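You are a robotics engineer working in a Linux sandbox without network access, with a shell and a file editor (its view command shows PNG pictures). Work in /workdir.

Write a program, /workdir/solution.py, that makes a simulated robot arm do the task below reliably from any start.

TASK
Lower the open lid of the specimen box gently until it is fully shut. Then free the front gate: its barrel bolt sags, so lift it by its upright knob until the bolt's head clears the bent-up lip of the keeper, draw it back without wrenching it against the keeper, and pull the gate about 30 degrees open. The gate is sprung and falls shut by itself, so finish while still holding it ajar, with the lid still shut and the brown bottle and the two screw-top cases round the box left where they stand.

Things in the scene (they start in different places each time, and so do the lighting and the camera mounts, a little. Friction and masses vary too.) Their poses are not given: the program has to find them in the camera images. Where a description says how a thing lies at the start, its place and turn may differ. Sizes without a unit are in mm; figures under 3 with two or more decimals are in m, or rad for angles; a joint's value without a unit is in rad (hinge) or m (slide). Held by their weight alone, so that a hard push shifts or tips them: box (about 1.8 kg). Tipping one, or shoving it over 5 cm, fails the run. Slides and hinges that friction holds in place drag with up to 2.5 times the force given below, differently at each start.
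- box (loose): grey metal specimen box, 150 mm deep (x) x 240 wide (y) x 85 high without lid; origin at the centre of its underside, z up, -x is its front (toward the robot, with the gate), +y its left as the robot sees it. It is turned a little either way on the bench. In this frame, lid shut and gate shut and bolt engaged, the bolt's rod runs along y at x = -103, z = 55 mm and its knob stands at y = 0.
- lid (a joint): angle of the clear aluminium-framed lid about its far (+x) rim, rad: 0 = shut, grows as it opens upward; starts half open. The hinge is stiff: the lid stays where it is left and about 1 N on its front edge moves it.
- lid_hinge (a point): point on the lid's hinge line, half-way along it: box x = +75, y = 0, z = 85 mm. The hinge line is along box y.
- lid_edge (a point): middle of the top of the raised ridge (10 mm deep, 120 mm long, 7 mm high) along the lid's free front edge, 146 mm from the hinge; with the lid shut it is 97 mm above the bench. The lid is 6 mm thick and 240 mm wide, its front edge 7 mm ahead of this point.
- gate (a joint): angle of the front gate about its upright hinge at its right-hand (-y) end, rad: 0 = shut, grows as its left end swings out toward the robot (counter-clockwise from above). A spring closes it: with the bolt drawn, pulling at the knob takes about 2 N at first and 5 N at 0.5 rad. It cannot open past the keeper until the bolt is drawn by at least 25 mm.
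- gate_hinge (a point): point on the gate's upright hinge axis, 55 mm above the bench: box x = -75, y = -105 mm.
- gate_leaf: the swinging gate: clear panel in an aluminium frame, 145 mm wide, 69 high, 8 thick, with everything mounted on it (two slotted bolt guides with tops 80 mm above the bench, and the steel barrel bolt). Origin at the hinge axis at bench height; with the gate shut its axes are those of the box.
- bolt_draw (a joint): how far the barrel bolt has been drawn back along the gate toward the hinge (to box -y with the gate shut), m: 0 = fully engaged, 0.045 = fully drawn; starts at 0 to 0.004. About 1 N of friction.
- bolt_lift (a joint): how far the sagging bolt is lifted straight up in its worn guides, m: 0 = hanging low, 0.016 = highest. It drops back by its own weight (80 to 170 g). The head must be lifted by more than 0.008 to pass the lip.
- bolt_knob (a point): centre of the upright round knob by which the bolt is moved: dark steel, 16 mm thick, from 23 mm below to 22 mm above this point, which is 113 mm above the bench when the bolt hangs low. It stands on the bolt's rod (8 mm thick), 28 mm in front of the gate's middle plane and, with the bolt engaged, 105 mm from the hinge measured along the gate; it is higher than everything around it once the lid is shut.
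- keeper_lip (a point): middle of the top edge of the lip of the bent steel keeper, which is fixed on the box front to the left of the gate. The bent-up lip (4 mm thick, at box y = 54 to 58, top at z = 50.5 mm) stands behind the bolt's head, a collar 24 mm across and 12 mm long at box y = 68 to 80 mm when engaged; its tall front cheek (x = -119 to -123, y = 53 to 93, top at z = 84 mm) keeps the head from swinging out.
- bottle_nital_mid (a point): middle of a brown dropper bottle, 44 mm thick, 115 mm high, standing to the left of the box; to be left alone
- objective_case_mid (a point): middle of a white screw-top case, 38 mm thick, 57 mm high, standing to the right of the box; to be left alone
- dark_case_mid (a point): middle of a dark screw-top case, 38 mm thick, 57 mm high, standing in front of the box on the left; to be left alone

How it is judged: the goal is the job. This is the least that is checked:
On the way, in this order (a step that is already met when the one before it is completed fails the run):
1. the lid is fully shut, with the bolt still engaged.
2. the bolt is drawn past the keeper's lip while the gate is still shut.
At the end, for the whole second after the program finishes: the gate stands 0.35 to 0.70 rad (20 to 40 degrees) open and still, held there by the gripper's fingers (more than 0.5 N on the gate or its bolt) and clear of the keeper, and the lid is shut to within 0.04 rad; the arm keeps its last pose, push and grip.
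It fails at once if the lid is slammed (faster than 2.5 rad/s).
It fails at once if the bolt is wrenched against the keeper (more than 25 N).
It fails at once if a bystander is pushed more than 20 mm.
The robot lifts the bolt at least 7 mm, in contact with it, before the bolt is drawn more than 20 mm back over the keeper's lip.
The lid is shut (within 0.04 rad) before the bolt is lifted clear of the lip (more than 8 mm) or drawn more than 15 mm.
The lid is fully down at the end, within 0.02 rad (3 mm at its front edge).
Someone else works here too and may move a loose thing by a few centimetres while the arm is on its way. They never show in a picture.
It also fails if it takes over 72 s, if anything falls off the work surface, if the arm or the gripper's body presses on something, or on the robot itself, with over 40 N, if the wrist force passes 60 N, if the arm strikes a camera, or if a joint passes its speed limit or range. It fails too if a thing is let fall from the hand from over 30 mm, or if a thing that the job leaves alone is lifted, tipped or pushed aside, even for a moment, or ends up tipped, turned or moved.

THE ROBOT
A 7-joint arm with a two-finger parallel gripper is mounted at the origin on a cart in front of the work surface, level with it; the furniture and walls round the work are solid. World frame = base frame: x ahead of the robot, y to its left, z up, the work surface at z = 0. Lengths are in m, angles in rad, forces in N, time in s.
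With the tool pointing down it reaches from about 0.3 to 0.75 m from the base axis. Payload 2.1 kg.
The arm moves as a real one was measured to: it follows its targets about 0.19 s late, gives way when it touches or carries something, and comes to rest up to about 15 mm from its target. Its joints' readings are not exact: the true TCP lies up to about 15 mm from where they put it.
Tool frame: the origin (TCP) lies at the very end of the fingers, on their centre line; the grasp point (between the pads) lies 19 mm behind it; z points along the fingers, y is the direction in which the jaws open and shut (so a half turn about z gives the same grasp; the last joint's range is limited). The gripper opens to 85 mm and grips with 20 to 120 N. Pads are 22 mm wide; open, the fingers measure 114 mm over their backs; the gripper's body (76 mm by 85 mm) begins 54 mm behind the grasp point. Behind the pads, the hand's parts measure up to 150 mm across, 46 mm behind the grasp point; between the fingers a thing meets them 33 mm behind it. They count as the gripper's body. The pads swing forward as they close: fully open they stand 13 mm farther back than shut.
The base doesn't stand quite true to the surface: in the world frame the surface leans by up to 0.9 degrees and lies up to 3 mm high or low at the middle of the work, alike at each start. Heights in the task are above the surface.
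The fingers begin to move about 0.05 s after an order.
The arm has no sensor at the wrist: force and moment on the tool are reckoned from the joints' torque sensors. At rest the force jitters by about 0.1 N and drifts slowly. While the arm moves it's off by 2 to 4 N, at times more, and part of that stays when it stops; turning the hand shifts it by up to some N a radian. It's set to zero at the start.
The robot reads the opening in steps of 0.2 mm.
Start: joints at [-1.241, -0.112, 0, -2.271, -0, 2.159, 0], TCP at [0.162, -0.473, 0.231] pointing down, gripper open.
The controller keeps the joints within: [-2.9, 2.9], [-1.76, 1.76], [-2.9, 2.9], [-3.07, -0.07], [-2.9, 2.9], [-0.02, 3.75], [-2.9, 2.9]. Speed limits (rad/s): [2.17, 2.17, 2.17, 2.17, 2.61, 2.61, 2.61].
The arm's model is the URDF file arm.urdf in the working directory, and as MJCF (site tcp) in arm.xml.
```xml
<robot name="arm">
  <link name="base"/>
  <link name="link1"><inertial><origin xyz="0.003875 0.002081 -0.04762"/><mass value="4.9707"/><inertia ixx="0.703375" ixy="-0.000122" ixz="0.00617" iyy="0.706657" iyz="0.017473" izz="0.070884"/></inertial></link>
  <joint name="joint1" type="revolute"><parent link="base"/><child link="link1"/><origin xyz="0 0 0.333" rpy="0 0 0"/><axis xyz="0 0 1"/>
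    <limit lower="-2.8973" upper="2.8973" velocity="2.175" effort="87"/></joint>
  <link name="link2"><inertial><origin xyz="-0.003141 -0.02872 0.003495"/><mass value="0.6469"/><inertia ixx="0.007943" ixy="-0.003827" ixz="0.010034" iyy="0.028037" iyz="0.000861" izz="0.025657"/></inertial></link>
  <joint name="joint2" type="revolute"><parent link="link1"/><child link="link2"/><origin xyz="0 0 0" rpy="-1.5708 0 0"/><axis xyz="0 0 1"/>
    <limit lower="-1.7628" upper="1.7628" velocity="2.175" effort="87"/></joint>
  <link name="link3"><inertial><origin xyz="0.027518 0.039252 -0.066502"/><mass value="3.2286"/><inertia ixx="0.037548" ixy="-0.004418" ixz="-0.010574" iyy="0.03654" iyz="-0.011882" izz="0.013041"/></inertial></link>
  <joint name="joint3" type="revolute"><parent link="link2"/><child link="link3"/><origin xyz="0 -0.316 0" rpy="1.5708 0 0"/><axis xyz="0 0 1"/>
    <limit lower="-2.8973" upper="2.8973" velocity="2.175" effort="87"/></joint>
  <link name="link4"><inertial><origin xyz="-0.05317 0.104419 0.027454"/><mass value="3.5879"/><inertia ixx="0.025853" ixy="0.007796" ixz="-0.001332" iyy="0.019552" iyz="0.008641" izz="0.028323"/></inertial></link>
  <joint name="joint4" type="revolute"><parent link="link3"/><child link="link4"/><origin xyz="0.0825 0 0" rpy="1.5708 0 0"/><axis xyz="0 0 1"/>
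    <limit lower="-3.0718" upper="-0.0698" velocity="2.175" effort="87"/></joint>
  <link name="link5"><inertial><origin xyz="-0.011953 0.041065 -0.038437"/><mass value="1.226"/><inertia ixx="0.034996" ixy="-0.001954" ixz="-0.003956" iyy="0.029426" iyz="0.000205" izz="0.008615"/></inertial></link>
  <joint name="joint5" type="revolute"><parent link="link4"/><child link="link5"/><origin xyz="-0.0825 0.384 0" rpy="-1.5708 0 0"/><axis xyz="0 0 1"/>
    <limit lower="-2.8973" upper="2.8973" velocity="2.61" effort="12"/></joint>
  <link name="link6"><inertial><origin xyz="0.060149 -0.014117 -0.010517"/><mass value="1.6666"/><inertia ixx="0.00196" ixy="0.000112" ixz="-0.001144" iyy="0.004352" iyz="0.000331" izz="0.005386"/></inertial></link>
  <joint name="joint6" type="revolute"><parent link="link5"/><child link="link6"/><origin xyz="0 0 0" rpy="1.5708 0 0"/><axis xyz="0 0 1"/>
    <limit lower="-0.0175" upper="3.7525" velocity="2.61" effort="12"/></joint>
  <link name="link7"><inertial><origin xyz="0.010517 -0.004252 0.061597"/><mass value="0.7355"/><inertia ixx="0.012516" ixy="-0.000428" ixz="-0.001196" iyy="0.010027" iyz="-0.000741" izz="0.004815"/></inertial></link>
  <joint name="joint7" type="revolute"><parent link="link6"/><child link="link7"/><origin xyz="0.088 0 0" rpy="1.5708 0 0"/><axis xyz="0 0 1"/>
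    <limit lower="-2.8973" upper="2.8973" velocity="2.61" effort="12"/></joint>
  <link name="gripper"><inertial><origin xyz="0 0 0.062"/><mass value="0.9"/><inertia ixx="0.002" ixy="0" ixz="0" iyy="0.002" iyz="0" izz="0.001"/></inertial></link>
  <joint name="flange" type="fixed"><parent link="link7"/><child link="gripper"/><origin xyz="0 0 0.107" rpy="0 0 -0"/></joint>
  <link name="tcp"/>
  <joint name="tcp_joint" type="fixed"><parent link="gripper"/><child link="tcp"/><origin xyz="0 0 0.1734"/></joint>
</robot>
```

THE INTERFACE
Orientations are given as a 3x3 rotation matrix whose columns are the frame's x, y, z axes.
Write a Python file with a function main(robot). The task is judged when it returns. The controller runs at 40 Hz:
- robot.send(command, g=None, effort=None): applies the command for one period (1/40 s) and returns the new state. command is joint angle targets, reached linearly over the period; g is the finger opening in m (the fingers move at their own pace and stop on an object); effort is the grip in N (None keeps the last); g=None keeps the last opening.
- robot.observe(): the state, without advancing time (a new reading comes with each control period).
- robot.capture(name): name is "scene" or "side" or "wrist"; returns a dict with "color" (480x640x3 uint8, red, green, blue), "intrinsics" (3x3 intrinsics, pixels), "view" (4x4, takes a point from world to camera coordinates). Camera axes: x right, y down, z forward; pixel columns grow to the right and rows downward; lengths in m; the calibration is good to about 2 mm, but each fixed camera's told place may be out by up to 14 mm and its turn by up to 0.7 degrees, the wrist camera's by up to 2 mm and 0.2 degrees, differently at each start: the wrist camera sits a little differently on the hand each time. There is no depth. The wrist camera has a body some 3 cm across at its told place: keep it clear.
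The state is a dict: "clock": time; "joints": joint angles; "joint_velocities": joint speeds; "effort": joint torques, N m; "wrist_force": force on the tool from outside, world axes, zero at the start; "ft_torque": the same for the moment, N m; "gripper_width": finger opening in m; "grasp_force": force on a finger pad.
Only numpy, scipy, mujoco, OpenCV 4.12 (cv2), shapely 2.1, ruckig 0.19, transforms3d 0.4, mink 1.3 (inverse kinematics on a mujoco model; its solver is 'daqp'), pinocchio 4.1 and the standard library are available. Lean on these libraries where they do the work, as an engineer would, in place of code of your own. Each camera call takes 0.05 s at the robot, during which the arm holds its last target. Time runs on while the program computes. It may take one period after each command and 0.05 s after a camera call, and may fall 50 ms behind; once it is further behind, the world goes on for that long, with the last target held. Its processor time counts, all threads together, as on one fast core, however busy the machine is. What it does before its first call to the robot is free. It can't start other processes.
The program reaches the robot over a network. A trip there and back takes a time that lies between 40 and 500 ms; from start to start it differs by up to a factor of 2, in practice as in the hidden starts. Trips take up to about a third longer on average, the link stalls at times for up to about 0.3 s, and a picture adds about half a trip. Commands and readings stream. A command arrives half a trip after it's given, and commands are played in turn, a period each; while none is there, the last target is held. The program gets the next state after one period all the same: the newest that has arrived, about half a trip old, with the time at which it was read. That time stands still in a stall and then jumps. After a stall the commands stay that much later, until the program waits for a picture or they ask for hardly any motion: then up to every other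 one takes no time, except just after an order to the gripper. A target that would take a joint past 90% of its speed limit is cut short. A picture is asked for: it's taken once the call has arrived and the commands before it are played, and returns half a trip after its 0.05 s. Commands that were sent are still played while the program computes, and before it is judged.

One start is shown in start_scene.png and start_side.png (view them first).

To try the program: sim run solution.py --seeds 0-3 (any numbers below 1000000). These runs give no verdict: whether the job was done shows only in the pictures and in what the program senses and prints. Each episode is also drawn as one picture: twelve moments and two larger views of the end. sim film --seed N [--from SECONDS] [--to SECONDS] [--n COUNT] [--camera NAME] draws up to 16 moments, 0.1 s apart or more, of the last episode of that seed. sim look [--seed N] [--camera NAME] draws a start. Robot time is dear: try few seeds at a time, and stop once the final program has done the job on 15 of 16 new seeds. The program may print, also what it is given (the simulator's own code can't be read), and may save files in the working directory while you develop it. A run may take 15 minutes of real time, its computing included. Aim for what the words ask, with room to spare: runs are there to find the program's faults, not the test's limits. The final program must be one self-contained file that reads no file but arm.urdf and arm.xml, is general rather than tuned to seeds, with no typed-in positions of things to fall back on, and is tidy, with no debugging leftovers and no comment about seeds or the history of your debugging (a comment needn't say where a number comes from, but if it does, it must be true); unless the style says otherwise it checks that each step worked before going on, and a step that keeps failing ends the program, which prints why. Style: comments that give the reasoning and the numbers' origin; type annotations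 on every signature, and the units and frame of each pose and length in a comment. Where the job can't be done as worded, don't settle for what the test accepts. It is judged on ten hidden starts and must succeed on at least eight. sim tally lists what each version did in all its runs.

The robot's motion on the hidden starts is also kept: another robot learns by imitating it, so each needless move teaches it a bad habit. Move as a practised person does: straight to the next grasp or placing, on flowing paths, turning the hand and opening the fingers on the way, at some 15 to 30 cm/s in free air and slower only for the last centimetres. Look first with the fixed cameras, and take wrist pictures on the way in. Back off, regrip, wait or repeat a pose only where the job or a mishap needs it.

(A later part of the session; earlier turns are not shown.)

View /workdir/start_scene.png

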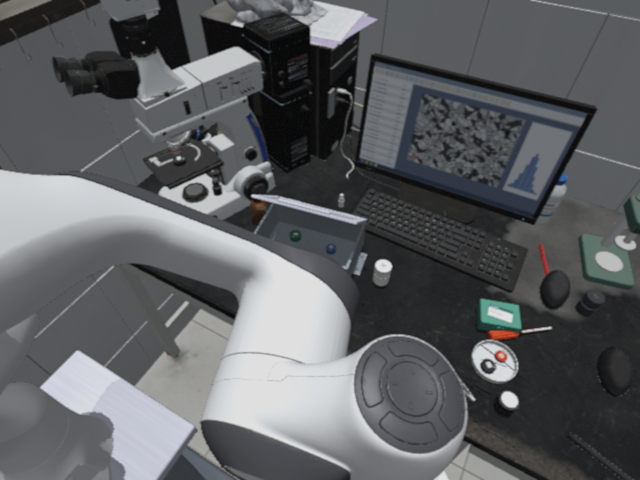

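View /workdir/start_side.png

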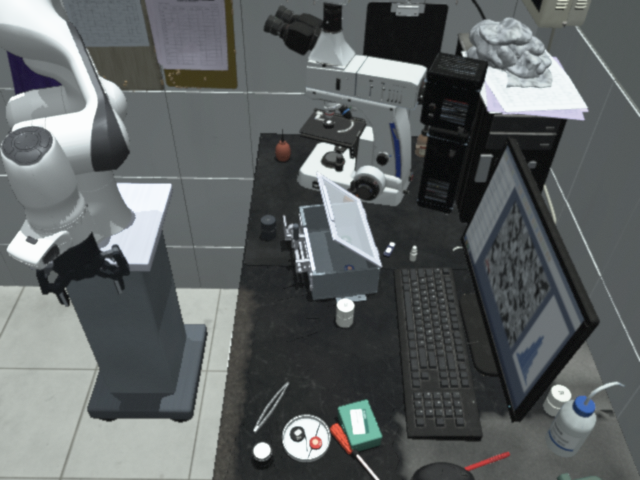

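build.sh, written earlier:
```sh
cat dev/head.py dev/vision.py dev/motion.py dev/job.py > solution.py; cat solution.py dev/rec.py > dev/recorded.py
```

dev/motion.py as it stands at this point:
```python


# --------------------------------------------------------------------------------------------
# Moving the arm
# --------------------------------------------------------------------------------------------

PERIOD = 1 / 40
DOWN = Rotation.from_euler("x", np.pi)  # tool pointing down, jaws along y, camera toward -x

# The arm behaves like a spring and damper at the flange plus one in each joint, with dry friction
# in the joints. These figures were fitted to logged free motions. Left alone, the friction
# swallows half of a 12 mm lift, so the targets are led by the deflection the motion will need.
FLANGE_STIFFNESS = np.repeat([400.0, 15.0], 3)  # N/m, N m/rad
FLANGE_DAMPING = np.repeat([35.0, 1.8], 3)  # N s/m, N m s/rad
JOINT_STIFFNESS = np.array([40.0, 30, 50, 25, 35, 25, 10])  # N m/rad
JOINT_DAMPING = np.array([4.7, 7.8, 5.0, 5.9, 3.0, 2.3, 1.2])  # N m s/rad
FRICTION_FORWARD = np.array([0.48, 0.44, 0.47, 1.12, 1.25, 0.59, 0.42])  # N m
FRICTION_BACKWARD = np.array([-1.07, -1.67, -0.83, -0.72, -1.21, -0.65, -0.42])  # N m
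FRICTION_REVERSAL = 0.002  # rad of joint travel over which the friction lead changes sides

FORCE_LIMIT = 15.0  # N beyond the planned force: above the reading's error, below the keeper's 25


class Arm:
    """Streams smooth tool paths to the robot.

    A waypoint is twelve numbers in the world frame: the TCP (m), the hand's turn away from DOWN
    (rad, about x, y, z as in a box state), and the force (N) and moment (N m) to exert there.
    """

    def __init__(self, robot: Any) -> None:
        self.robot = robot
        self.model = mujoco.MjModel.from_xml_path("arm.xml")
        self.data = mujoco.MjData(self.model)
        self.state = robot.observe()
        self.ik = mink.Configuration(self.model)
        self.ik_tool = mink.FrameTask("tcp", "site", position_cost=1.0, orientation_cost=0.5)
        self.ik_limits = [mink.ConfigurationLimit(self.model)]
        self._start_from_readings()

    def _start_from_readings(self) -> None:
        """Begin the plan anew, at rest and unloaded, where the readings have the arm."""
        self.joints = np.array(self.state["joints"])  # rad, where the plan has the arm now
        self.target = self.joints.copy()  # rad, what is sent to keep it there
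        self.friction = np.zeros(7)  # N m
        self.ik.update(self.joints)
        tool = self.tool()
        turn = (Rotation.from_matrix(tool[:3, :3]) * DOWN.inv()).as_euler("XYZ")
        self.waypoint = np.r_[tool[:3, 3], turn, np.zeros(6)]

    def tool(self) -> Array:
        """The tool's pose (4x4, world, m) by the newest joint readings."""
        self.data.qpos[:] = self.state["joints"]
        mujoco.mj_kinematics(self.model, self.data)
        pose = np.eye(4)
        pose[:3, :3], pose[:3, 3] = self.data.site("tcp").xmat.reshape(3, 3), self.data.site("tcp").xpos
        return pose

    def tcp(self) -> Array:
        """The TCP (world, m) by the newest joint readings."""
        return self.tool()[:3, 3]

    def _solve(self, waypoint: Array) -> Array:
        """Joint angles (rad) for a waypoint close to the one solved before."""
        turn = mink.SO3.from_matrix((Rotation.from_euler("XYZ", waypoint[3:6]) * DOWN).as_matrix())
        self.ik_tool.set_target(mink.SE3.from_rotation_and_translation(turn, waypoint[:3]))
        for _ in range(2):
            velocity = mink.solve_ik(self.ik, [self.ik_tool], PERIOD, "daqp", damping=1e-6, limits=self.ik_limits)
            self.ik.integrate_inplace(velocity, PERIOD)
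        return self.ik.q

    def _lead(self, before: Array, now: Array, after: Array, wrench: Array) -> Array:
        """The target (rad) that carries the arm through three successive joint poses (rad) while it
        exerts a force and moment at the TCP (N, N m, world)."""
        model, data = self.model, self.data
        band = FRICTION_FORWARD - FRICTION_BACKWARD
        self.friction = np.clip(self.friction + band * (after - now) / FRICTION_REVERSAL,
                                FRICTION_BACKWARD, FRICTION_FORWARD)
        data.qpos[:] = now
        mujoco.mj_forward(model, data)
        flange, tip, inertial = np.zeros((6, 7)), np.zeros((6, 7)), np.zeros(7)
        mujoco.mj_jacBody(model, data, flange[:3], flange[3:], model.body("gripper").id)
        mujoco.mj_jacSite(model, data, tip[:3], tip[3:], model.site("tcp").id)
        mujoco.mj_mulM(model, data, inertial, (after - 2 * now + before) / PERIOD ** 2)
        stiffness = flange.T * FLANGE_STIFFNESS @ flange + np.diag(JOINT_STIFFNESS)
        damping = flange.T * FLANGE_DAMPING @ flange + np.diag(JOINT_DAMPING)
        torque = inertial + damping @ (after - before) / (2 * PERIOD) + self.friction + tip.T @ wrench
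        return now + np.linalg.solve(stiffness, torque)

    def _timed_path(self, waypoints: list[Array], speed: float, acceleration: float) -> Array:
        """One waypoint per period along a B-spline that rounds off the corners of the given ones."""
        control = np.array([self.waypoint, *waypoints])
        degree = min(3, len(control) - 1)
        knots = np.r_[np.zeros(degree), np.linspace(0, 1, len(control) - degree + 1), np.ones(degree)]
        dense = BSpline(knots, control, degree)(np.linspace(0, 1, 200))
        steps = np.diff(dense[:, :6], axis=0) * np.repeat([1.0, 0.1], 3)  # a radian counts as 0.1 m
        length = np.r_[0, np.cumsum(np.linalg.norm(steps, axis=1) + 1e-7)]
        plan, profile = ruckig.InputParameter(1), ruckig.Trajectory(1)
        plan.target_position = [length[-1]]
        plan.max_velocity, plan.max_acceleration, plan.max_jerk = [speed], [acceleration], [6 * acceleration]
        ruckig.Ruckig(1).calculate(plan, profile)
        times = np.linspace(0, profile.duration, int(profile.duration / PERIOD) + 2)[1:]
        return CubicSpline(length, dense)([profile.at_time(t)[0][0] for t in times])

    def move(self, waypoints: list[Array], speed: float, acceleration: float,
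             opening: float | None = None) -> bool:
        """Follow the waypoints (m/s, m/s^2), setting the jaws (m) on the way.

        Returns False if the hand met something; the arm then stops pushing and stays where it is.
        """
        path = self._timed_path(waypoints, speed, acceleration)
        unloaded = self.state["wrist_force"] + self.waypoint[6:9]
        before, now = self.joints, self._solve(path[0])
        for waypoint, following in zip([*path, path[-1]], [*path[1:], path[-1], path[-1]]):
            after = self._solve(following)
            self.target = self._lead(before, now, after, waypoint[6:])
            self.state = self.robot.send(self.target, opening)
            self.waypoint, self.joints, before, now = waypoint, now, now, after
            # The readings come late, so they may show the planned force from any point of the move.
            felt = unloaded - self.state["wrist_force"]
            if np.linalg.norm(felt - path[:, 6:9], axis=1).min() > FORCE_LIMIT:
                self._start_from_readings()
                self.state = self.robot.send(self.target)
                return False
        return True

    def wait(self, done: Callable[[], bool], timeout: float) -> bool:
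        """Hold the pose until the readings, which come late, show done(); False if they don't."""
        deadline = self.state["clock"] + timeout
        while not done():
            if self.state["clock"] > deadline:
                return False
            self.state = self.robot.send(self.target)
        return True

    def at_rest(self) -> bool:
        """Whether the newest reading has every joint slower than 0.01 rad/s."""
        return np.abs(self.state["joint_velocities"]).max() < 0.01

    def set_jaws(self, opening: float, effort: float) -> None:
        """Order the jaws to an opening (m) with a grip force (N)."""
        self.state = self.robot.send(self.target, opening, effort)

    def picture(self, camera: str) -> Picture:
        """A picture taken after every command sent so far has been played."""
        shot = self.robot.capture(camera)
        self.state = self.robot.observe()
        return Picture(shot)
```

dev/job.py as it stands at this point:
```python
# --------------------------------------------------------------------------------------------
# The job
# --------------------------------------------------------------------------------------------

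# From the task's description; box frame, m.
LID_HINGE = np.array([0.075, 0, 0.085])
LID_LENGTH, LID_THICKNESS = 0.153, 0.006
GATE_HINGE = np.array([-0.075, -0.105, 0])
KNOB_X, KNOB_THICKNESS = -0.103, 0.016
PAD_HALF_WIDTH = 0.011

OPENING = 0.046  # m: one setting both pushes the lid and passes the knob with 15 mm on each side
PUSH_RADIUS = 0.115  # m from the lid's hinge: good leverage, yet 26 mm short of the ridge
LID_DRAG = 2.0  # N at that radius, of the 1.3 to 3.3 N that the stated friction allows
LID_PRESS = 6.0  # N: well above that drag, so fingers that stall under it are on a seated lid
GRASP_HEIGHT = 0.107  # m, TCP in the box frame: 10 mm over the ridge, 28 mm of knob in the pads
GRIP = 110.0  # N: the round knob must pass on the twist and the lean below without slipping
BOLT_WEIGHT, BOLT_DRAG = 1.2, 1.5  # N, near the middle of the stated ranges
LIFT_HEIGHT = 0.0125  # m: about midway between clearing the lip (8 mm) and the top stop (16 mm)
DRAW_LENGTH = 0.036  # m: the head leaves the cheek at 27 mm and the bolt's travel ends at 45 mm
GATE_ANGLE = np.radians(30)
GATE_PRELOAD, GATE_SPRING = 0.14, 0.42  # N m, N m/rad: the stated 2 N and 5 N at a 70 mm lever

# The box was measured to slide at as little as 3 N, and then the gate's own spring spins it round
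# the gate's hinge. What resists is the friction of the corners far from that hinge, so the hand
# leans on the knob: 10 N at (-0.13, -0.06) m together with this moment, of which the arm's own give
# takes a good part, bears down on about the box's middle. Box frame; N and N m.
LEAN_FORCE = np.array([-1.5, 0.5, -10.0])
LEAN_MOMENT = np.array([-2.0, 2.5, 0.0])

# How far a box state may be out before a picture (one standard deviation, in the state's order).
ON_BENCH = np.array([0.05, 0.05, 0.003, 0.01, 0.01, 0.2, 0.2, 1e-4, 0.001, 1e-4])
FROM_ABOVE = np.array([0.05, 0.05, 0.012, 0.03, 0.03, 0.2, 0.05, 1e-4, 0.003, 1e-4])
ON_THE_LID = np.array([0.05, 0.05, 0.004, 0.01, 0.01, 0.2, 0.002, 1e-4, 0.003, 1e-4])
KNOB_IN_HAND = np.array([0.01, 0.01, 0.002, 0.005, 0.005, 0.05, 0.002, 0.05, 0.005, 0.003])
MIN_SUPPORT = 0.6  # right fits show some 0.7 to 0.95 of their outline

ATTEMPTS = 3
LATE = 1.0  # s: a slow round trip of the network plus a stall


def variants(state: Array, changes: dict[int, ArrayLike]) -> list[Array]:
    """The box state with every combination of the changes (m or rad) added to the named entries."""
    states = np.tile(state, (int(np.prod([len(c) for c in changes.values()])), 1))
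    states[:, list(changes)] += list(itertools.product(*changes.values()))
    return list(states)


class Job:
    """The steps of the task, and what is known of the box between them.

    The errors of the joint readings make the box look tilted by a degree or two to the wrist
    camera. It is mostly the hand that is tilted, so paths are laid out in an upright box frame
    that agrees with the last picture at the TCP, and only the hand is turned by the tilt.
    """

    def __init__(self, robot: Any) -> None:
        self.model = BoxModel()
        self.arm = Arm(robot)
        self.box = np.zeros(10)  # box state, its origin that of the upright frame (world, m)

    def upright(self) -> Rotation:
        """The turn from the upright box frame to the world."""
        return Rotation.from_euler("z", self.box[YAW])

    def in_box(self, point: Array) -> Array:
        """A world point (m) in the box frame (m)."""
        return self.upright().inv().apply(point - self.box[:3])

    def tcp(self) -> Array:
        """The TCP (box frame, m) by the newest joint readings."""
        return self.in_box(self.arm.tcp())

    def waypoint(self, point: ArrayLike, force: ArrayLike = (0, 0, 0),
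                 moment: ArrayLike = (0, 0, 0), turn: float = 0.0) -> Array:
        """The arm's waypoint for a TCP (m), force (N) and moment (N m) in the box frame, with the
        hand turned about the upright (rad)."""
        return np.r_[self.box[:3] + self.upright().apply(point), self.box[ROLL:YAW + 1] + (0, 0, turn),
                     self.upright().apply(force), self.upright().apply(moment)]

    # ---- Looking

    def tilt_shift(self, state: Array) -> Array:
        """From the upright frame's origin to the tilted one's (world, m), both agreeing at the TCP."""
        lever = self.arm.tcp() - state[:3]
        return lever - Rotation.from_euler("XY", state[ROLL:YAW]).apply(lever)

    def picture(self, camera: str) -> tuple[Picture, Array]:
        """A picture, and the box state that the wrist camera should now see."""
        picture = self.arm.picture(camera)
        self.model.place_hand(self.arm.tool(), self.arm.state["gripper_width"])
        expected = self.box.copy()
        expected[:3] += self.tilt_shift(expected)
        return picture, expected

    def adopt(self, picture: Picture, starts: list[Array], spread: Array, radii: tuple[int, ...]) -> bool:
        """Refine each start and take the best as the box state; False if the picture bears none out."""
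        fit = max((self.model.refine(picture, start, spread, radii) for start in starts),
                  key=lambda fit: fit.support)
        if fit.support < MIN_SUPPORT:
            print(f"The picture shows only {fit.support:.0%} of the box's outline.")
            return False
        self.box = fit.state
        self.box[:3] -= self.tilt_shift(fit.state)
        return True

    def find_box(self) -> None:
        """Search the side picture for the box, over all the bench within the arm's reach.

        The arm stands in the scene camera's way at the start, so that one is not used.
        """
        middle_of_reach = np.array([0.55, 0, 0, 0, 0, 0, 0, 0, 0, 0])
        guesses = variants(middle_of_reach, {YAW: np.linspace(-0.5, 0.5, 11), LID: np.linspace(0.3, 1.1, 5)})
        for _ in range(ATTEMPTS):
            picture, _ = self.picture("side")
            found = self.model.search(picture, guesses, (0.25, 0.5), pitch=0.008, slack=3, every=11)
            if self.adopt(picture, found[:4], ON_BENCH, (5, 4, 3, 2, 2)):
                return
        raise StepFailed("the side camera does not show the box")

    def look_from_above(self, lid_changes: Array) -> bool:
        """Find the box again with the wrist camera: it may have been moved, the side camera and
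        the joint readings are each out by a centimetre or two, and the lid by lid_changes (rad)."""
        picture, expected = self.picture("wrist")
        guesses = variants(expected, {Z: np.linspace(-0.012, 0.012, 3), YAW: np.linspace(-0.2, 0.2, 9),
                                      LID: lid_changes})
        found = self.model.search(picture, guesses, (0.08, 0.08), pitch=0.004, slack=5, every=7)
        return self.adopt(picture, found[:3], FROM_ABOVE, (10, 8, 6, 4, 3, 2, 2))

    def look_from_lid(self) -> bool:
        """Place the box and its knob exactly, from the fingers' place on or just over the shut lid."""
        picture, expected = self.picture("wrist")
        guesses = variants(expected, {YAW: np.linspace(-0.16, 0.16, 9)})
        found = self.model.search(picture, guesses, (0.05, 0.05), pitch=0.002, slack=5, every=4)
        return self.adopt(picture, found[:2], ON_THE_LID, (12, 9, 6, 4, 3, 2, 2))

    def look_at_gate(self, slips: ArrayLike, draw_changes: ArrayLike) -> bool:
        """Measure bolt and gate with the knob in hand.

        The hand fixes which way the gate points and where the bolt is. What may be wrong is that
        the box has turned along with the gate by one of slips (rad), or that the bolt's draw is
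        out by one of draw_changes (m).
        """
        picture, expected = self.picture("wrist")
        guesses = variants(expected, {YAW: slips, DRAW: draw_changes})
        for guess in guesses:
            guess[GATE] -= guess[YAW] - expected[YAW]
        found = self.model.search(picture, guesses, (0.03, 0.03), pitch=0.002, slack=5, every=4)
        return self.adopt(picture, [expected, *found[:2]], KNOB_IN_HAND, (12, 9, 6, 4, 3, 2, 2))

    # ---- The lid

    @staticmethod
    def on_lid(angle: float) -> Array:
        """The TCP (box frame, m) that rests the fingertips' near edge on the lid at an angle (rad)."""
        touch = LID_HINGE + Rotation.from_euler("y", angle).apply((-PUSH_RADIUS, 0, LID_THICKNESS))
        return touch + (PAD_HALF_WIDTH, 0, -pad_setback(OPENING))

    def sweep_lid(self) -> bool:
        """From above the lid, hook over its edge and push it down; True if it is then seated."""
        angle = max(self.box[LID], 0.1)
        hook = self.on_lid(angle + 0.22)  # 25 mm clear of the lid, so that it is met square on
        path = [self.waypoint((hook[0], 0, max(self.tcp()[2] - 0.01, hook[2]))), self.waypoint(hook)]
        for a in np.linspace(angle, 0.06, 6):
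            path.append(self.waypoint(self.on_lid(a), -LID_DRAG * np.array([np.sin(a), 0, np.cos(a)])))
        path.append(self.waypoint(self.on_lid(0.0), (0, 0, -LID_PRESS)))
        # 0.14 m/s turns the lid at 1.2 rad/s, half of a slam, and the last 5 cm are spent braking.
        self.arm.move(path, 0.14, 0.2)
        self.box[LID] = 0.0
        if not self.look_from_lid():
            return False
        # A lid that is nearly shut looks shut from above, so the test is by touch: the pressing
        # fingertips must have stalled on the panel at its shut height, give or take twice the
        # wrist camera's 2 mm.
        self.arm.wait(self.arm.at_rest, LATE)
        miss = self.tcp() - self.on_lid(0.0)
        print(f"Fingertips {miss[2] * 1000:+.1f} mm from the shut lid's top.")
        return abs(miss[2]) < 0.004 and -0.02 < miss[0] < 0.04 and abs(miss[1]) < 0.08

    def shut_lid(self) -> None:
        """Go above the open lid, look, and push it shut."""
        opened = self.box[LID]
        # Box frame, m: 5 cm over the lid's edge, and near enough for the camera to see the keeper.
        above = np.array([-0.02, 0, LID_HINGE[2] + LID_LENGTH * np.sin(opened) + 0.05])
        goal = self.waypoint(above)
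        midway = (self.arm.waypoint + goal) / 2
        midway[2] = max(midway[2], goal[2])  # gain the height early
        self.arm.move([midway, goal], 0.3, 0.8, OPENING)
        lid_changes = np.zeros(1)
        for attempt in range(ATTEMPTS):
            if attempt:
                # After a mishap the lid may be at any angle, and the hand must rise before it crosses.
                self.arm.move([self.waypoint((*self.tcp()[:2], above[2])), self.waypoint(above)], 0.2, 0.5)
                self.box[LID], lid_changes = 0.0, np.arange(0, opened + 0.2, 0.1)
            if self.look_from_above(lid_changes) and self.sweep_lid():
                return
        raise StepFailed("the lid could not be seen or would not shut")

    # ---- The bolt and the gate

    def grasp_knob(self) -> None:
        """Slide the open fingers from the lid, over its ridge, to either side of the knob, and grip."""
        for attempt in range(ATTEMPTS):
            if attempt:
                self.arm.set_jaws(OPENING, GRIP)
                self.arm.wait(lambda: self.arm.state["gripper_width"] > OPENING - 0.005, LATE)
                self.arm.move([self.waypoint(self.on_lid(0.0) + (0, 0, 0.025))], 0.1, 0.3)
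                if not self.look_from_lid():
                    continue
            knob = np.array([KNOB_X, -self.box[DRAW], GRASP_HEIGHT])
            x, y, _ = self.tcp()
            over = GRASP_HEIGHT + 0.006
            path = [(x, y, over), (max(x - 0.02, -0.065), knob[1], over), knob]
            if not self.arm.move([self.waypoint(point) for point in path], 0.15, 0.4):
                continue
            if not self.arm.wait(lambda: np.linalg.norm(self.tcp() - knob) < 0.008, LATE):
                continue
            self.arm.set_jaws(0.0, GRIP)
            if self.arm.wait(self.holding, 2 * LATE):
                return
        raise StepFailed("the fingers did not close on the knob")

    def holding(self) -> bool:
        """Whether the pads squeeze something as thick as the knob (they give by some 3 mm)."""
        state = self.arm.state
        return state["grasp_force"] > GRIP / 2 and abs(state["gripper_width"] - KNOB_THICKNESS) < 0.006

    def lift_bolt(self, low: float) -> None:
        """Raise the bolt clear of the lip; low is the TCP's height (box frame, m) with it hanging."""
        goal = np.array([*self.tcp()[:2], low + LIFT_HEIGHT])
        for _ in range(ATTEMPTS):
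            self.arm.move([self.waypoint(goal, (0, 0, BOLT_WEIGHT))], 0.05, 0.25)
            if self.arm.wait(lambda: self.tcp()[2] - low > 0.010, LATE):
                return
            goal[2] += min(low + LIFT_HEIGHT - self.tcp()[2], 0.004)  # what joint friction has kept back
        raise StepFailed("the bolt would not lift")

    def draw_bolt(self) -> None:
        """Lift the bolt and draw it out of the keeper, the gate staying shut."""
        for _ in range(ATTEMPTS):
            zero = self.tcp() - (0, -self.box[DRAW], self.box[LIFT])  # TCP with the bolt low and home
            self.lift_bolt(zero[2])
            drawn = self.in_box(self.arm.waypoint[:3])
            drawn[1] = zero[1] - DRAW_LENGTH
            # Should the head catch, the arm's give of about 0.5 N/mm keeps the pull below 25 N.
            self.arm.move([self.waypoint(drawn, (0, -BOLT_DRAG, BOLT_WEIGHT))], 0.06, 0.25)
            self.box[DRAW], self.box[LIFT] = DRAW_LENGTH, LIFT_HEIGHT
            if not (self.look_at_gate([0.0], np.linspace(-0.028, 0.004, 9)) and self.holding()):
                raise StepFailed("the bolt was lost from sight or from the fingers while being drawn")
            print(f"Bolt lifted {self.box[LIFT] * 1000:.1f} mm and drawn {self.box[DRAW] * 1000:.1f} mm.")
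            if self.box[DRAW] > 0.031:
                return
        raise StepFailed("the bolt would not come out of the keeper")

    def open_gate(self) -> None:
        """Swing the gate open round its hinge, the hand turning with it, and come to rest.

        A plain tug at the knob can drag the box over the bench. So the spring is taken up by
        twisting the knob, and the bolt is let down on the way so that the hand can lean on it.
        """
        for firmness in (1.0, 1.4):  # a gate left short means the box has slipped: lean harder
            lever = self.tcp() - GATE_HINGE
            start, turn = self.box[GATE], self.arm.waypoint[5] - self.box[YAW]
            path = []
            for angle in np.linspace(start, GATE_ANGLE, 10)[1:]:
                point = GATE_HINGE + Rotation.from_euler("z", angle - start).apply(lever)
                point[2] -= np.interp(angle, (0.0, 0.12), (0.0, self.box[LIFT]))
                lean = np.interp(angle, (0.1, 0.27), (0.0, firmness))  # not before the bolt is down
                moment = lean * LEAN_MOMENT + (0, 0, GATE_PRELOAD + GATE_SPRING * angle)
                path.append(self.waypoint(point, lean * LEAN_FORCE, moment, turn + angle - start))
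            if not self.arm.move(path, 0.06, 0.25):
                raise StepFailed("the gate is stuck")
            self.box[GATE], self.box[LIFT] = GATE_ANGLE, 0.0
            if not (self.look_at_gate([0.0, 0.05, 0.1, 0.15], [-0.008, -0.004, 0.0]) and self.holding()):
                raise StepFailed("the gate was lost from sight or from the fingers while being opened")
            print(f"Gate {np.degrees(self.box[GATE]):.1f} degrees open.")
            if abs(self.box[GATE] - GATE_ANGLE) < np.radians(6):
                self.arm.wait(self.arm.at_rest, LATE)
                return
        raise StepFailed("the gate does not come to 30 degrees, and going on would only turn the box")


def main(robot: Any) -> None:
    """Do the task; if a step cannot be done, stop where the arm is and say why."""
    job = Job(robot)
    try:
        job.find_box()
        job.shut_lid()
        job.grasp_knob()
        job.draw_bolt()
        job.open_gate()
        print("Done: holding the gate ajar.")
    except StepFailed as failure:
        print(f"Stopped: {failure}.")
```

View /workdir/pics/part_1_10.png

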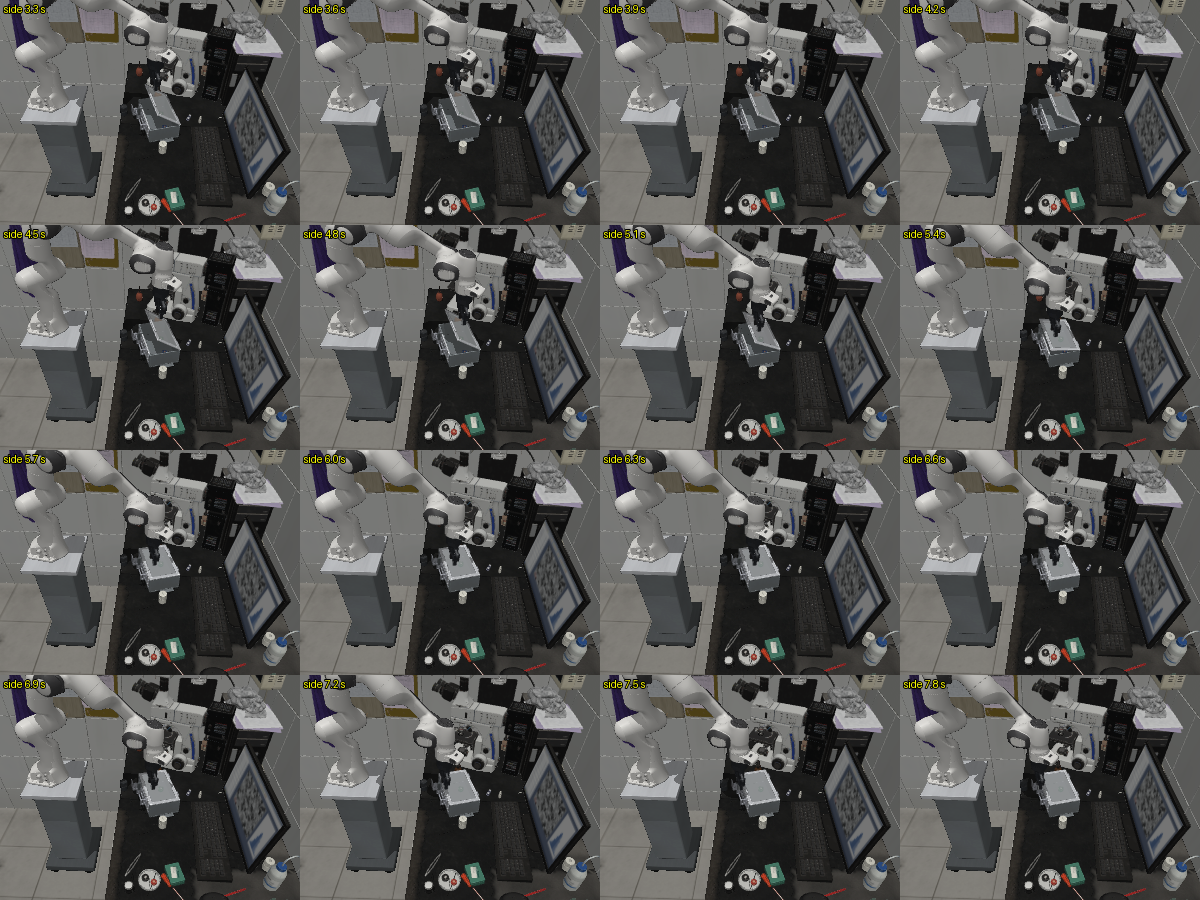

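```bash
cd /workdir; export OMP_NUM_THREADS=1 OPENBLAS_NUM_THREADS=1; python - <<'E'
s=open('dev/motion.py').read()
s=s.replace('speed: float, acceleration: float','speed: float, braking: float').replace('path(waypoints, speed, acceleration)','path(waypoints, speed, braking)')
s=s.replace('''        plan.max_velocity, plan.max_acceleration, plan.max_jerk = [speed], [acceleration], [6 * acceleration]
''','''        plan.max_velocity, plan.max_jerk = [speed], [20 * speed]
        plan.max_acceleration, plan.min_acceleration = [max(3 * speed, braking)], [-braking]  # set off briskly
''')
s=s.replace('"""Follow the waypoints (m/s, m/s^2), setting the jaws (m) on the way.','"""Follow the waypoints at a speed (m/s), brake (m/s^2) to a stop, set the jaws (m) on the way.')
open('dev/motion.py','w').write(s)
s=open('dev/job.py').read()
s=s.replace('DRAW_LENGTH = 0.036','DRAW_LENGTH = 0.038')
open('dev/job.py','w').write(s)
E
sh dev/build.sh
cat > dev/inj1.py <<'E'

_l=Job.look_from_above;_n=[0]
def l(self,c):
    ok=_l(self,c);_n[0]+=1
    if _n[0]==1: self.box[:2]+=SHIFT
    return ok
Job.look_from_above=l
E
cat > dev/inj2.py <<'E'

_lb=Job.lift_bolt;_k=[0]
def lb(self,low):
    _k[0]+=1
    _lb(self,low-(0.008 if _k[0]==1 else 0))
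Job.lift_bolt=lb
E
(cat dev/recorded.py dev/inj1.py; echo "SHIFT=(-0.04,0.01)") > dev/x.py; sim run dev/x.py --seeds 6 | cut -c1-220
(cat dev/recorded.py dev/inj1.py dev/inj2.py; echo "SHIFT=(0.03,-0.025)") > dev/x.py; sim run dev/x.py --seeds 3 | cut -c1-220
```

```text
seed 6: ran (19.66 s, 2.08 s of it while the program computed)
  peaks (forces smoothed over 0.04 s; joint_speed as a share of its limit): {'wrist_N': 13.5, 'joint_speed': 0.29}
  printed:
     0.25 [ 0.6126 -0.2053 -0.0011  0.0028 -0.003  -0.0202  0.8301  0.      0.     -0.    ] sup 0.83 d [ 612.6 -205.3   -1.1  -20.2] tcp [-445.  -277.1  232.9] [ 0.  -0.1  0.1]
     3.23 [ 0.6042 -0.224   0.0095 -0.0254 -0.0189 -0.0226  0.8459  0.      0.0019 -0.    ] sup 0.92 d [ -8.4 -18.6  10.7  -2.4] tcp [-12.2  18.6 237.1] [-2.3 -0.7  0.3]
     5.69 [ 0.6073 -0.2219  0.0081 -0.0217 -0.0254 -0.0161  0.0001  0.      0.0018 -0.    ] sup 0.79 d [43.1 -7.9 -1.5  6.5] tcp [-70.3   7.7  94.2] [-6.4  0.5  4.2]
    Fingertips +5.3 mm from the shut lid's top.
     7.60 [ 0.6028 -0.2232  0.009  -0.0289 -0.0247 -0.0233  0.0039  0.      0.0019 -0.    ] sup 0.92 d [-4.6 -1.3  0.9 -7.2] tcp [-15.7   1.4 246.8] [-3.5 -1.1  1.1]
     10.74 [ 0.6074 -0.2222  0.0091 -0.0227 -0.0242 -0.0169  0.0003  0.      0.0021 -0.    ] sup 0.79 d [4.7 1.  0.1 6.4] tcp [-35.2  -0.3  87.8] [-6.4  0.   8.7]
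    Fingertips -1.1 mm from the shut lid's top.
     14.73 [ 0.6061 -0.2225  0.0078 -0.0226 -0.0245 -0.0172  0.0003  0.0014  0.0351  0.0128] sup 0.90 d [-1.3 -0.2 -1.3 -0.3] tcp [-102.2  -37.5  120.8] [-4.7  1.7 -0.5]
    Bolt lifted 12.8 mm and drawn 35.1 mm.
     16.88 [ 0.6032 -0.2221  0.0057 -0.0228 -0.0287 -0.0078  0.0004  0.515   0.0332  0.0006] sup 0.89 d [-2.9  0.4 -2.   9.4] tcp [-134.4  -56.6  109.1] [ 0.7 -2.5  7.6]
    Gate 29.5 degrees open.
    Done: holding the gate ajar.
    REC 619464644
seed 6 drawn, picture: /workdir/pics/film_28_6.png
1 run
seed 3: ran (17.42 s, 1.07 s of it while the program computed)
  peaks (forces smoothed over 0.04 s; joint_speed as a share of its limit): {'wrist_N': 12.09, 'joint_speed': 0.26}
  printed:
     0.23 [ 0.5797 -0.2493 -0.0008 -0.0018 -0.0004  0.0021  0.4592 -0.     -0.      0.    ] sup 0.80 d [ 579.7 -249.3   -0.8    2.1] tcp [-418.1 -223.2  232.6] [-0.2  0.   0. ]
     2.99 [ 0.5741 -0.2476  0.0083 -0.0276 -0.0187  0.0029  0.4923  0.      0.0011 -0.    ] sup 0.93 d [-5.7  1.7  9.1  0.7] tcp [-14.4  -1.7 193.7] [-0.6 -2.3 -1.5]
     5.23 [ 0.5764 -0.2468  0.0082 -0.0303 -0.0177  0.0055 -0.0001  0.      0.0007  0.    ] sup 0.82 d [-27.7  25.8  -0.1   2.6] tcp [ -4.  -25.3  88.8] [-2.4  0.1  5.7]
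    Fingertips -0.1 mm from the shut lid's top.
     9.15 [ 0.5765 -0.2665  0.0067 -0.0288 -0.0189  0.0439  0.0001  0.0046  0.0175  0.0062] sup 0.87 d [  0.1 -19.7  -1.5  38.4] tcp [-102.6  -11.2  112.9] [-1.2  3.7 -4. ]
    Bolt lifted 6.2 mm and drawn 17.5 mm.
     11.13 [ 0.5759 -0.2669  0.0069 -0.0281 -0.0187  0.0433  0.0003  0.0013  0.0289  0.0102] sup 0.91 d [-0.6 -0.4  0.2 -0.6] tcp [-102.5  -31.2  118.8] [-1.3  1.2 -3. ]
    Bolt lifted 10.2 mm and drawn 28.9 mm.
     12.67 [ 0.5757 -0.267   0.007  -0.0277 -0.0186  0.0431  0.0004  0.0015  0.0372  0.0123] sup 0.90 d [-0.2 -0.1  0.1 -0.3] tcp [-102.5  -40.   121. ] [-1.7  1.2 -4.4]
    Bolt lifted 12.3 mm and drawn 37.2 mm.
     14.72 [ 0.5733 -0.2668  0.0057 -0.028  -0.0195  0.0529  0.0004  0.523   0.0379  0.0003] sup 0.88 d [-2.4  0.2 -1.3  9.9] tcp [-133.   -61.1  109. ] [ 0.3 -0.5  6. ]
    Gate 30.0 degrees open.
    Done: holding the gate ajar.
    REC 467438513
seed 3 drawn, picture: /workdir/pics/film_29_3.png
1 run
```

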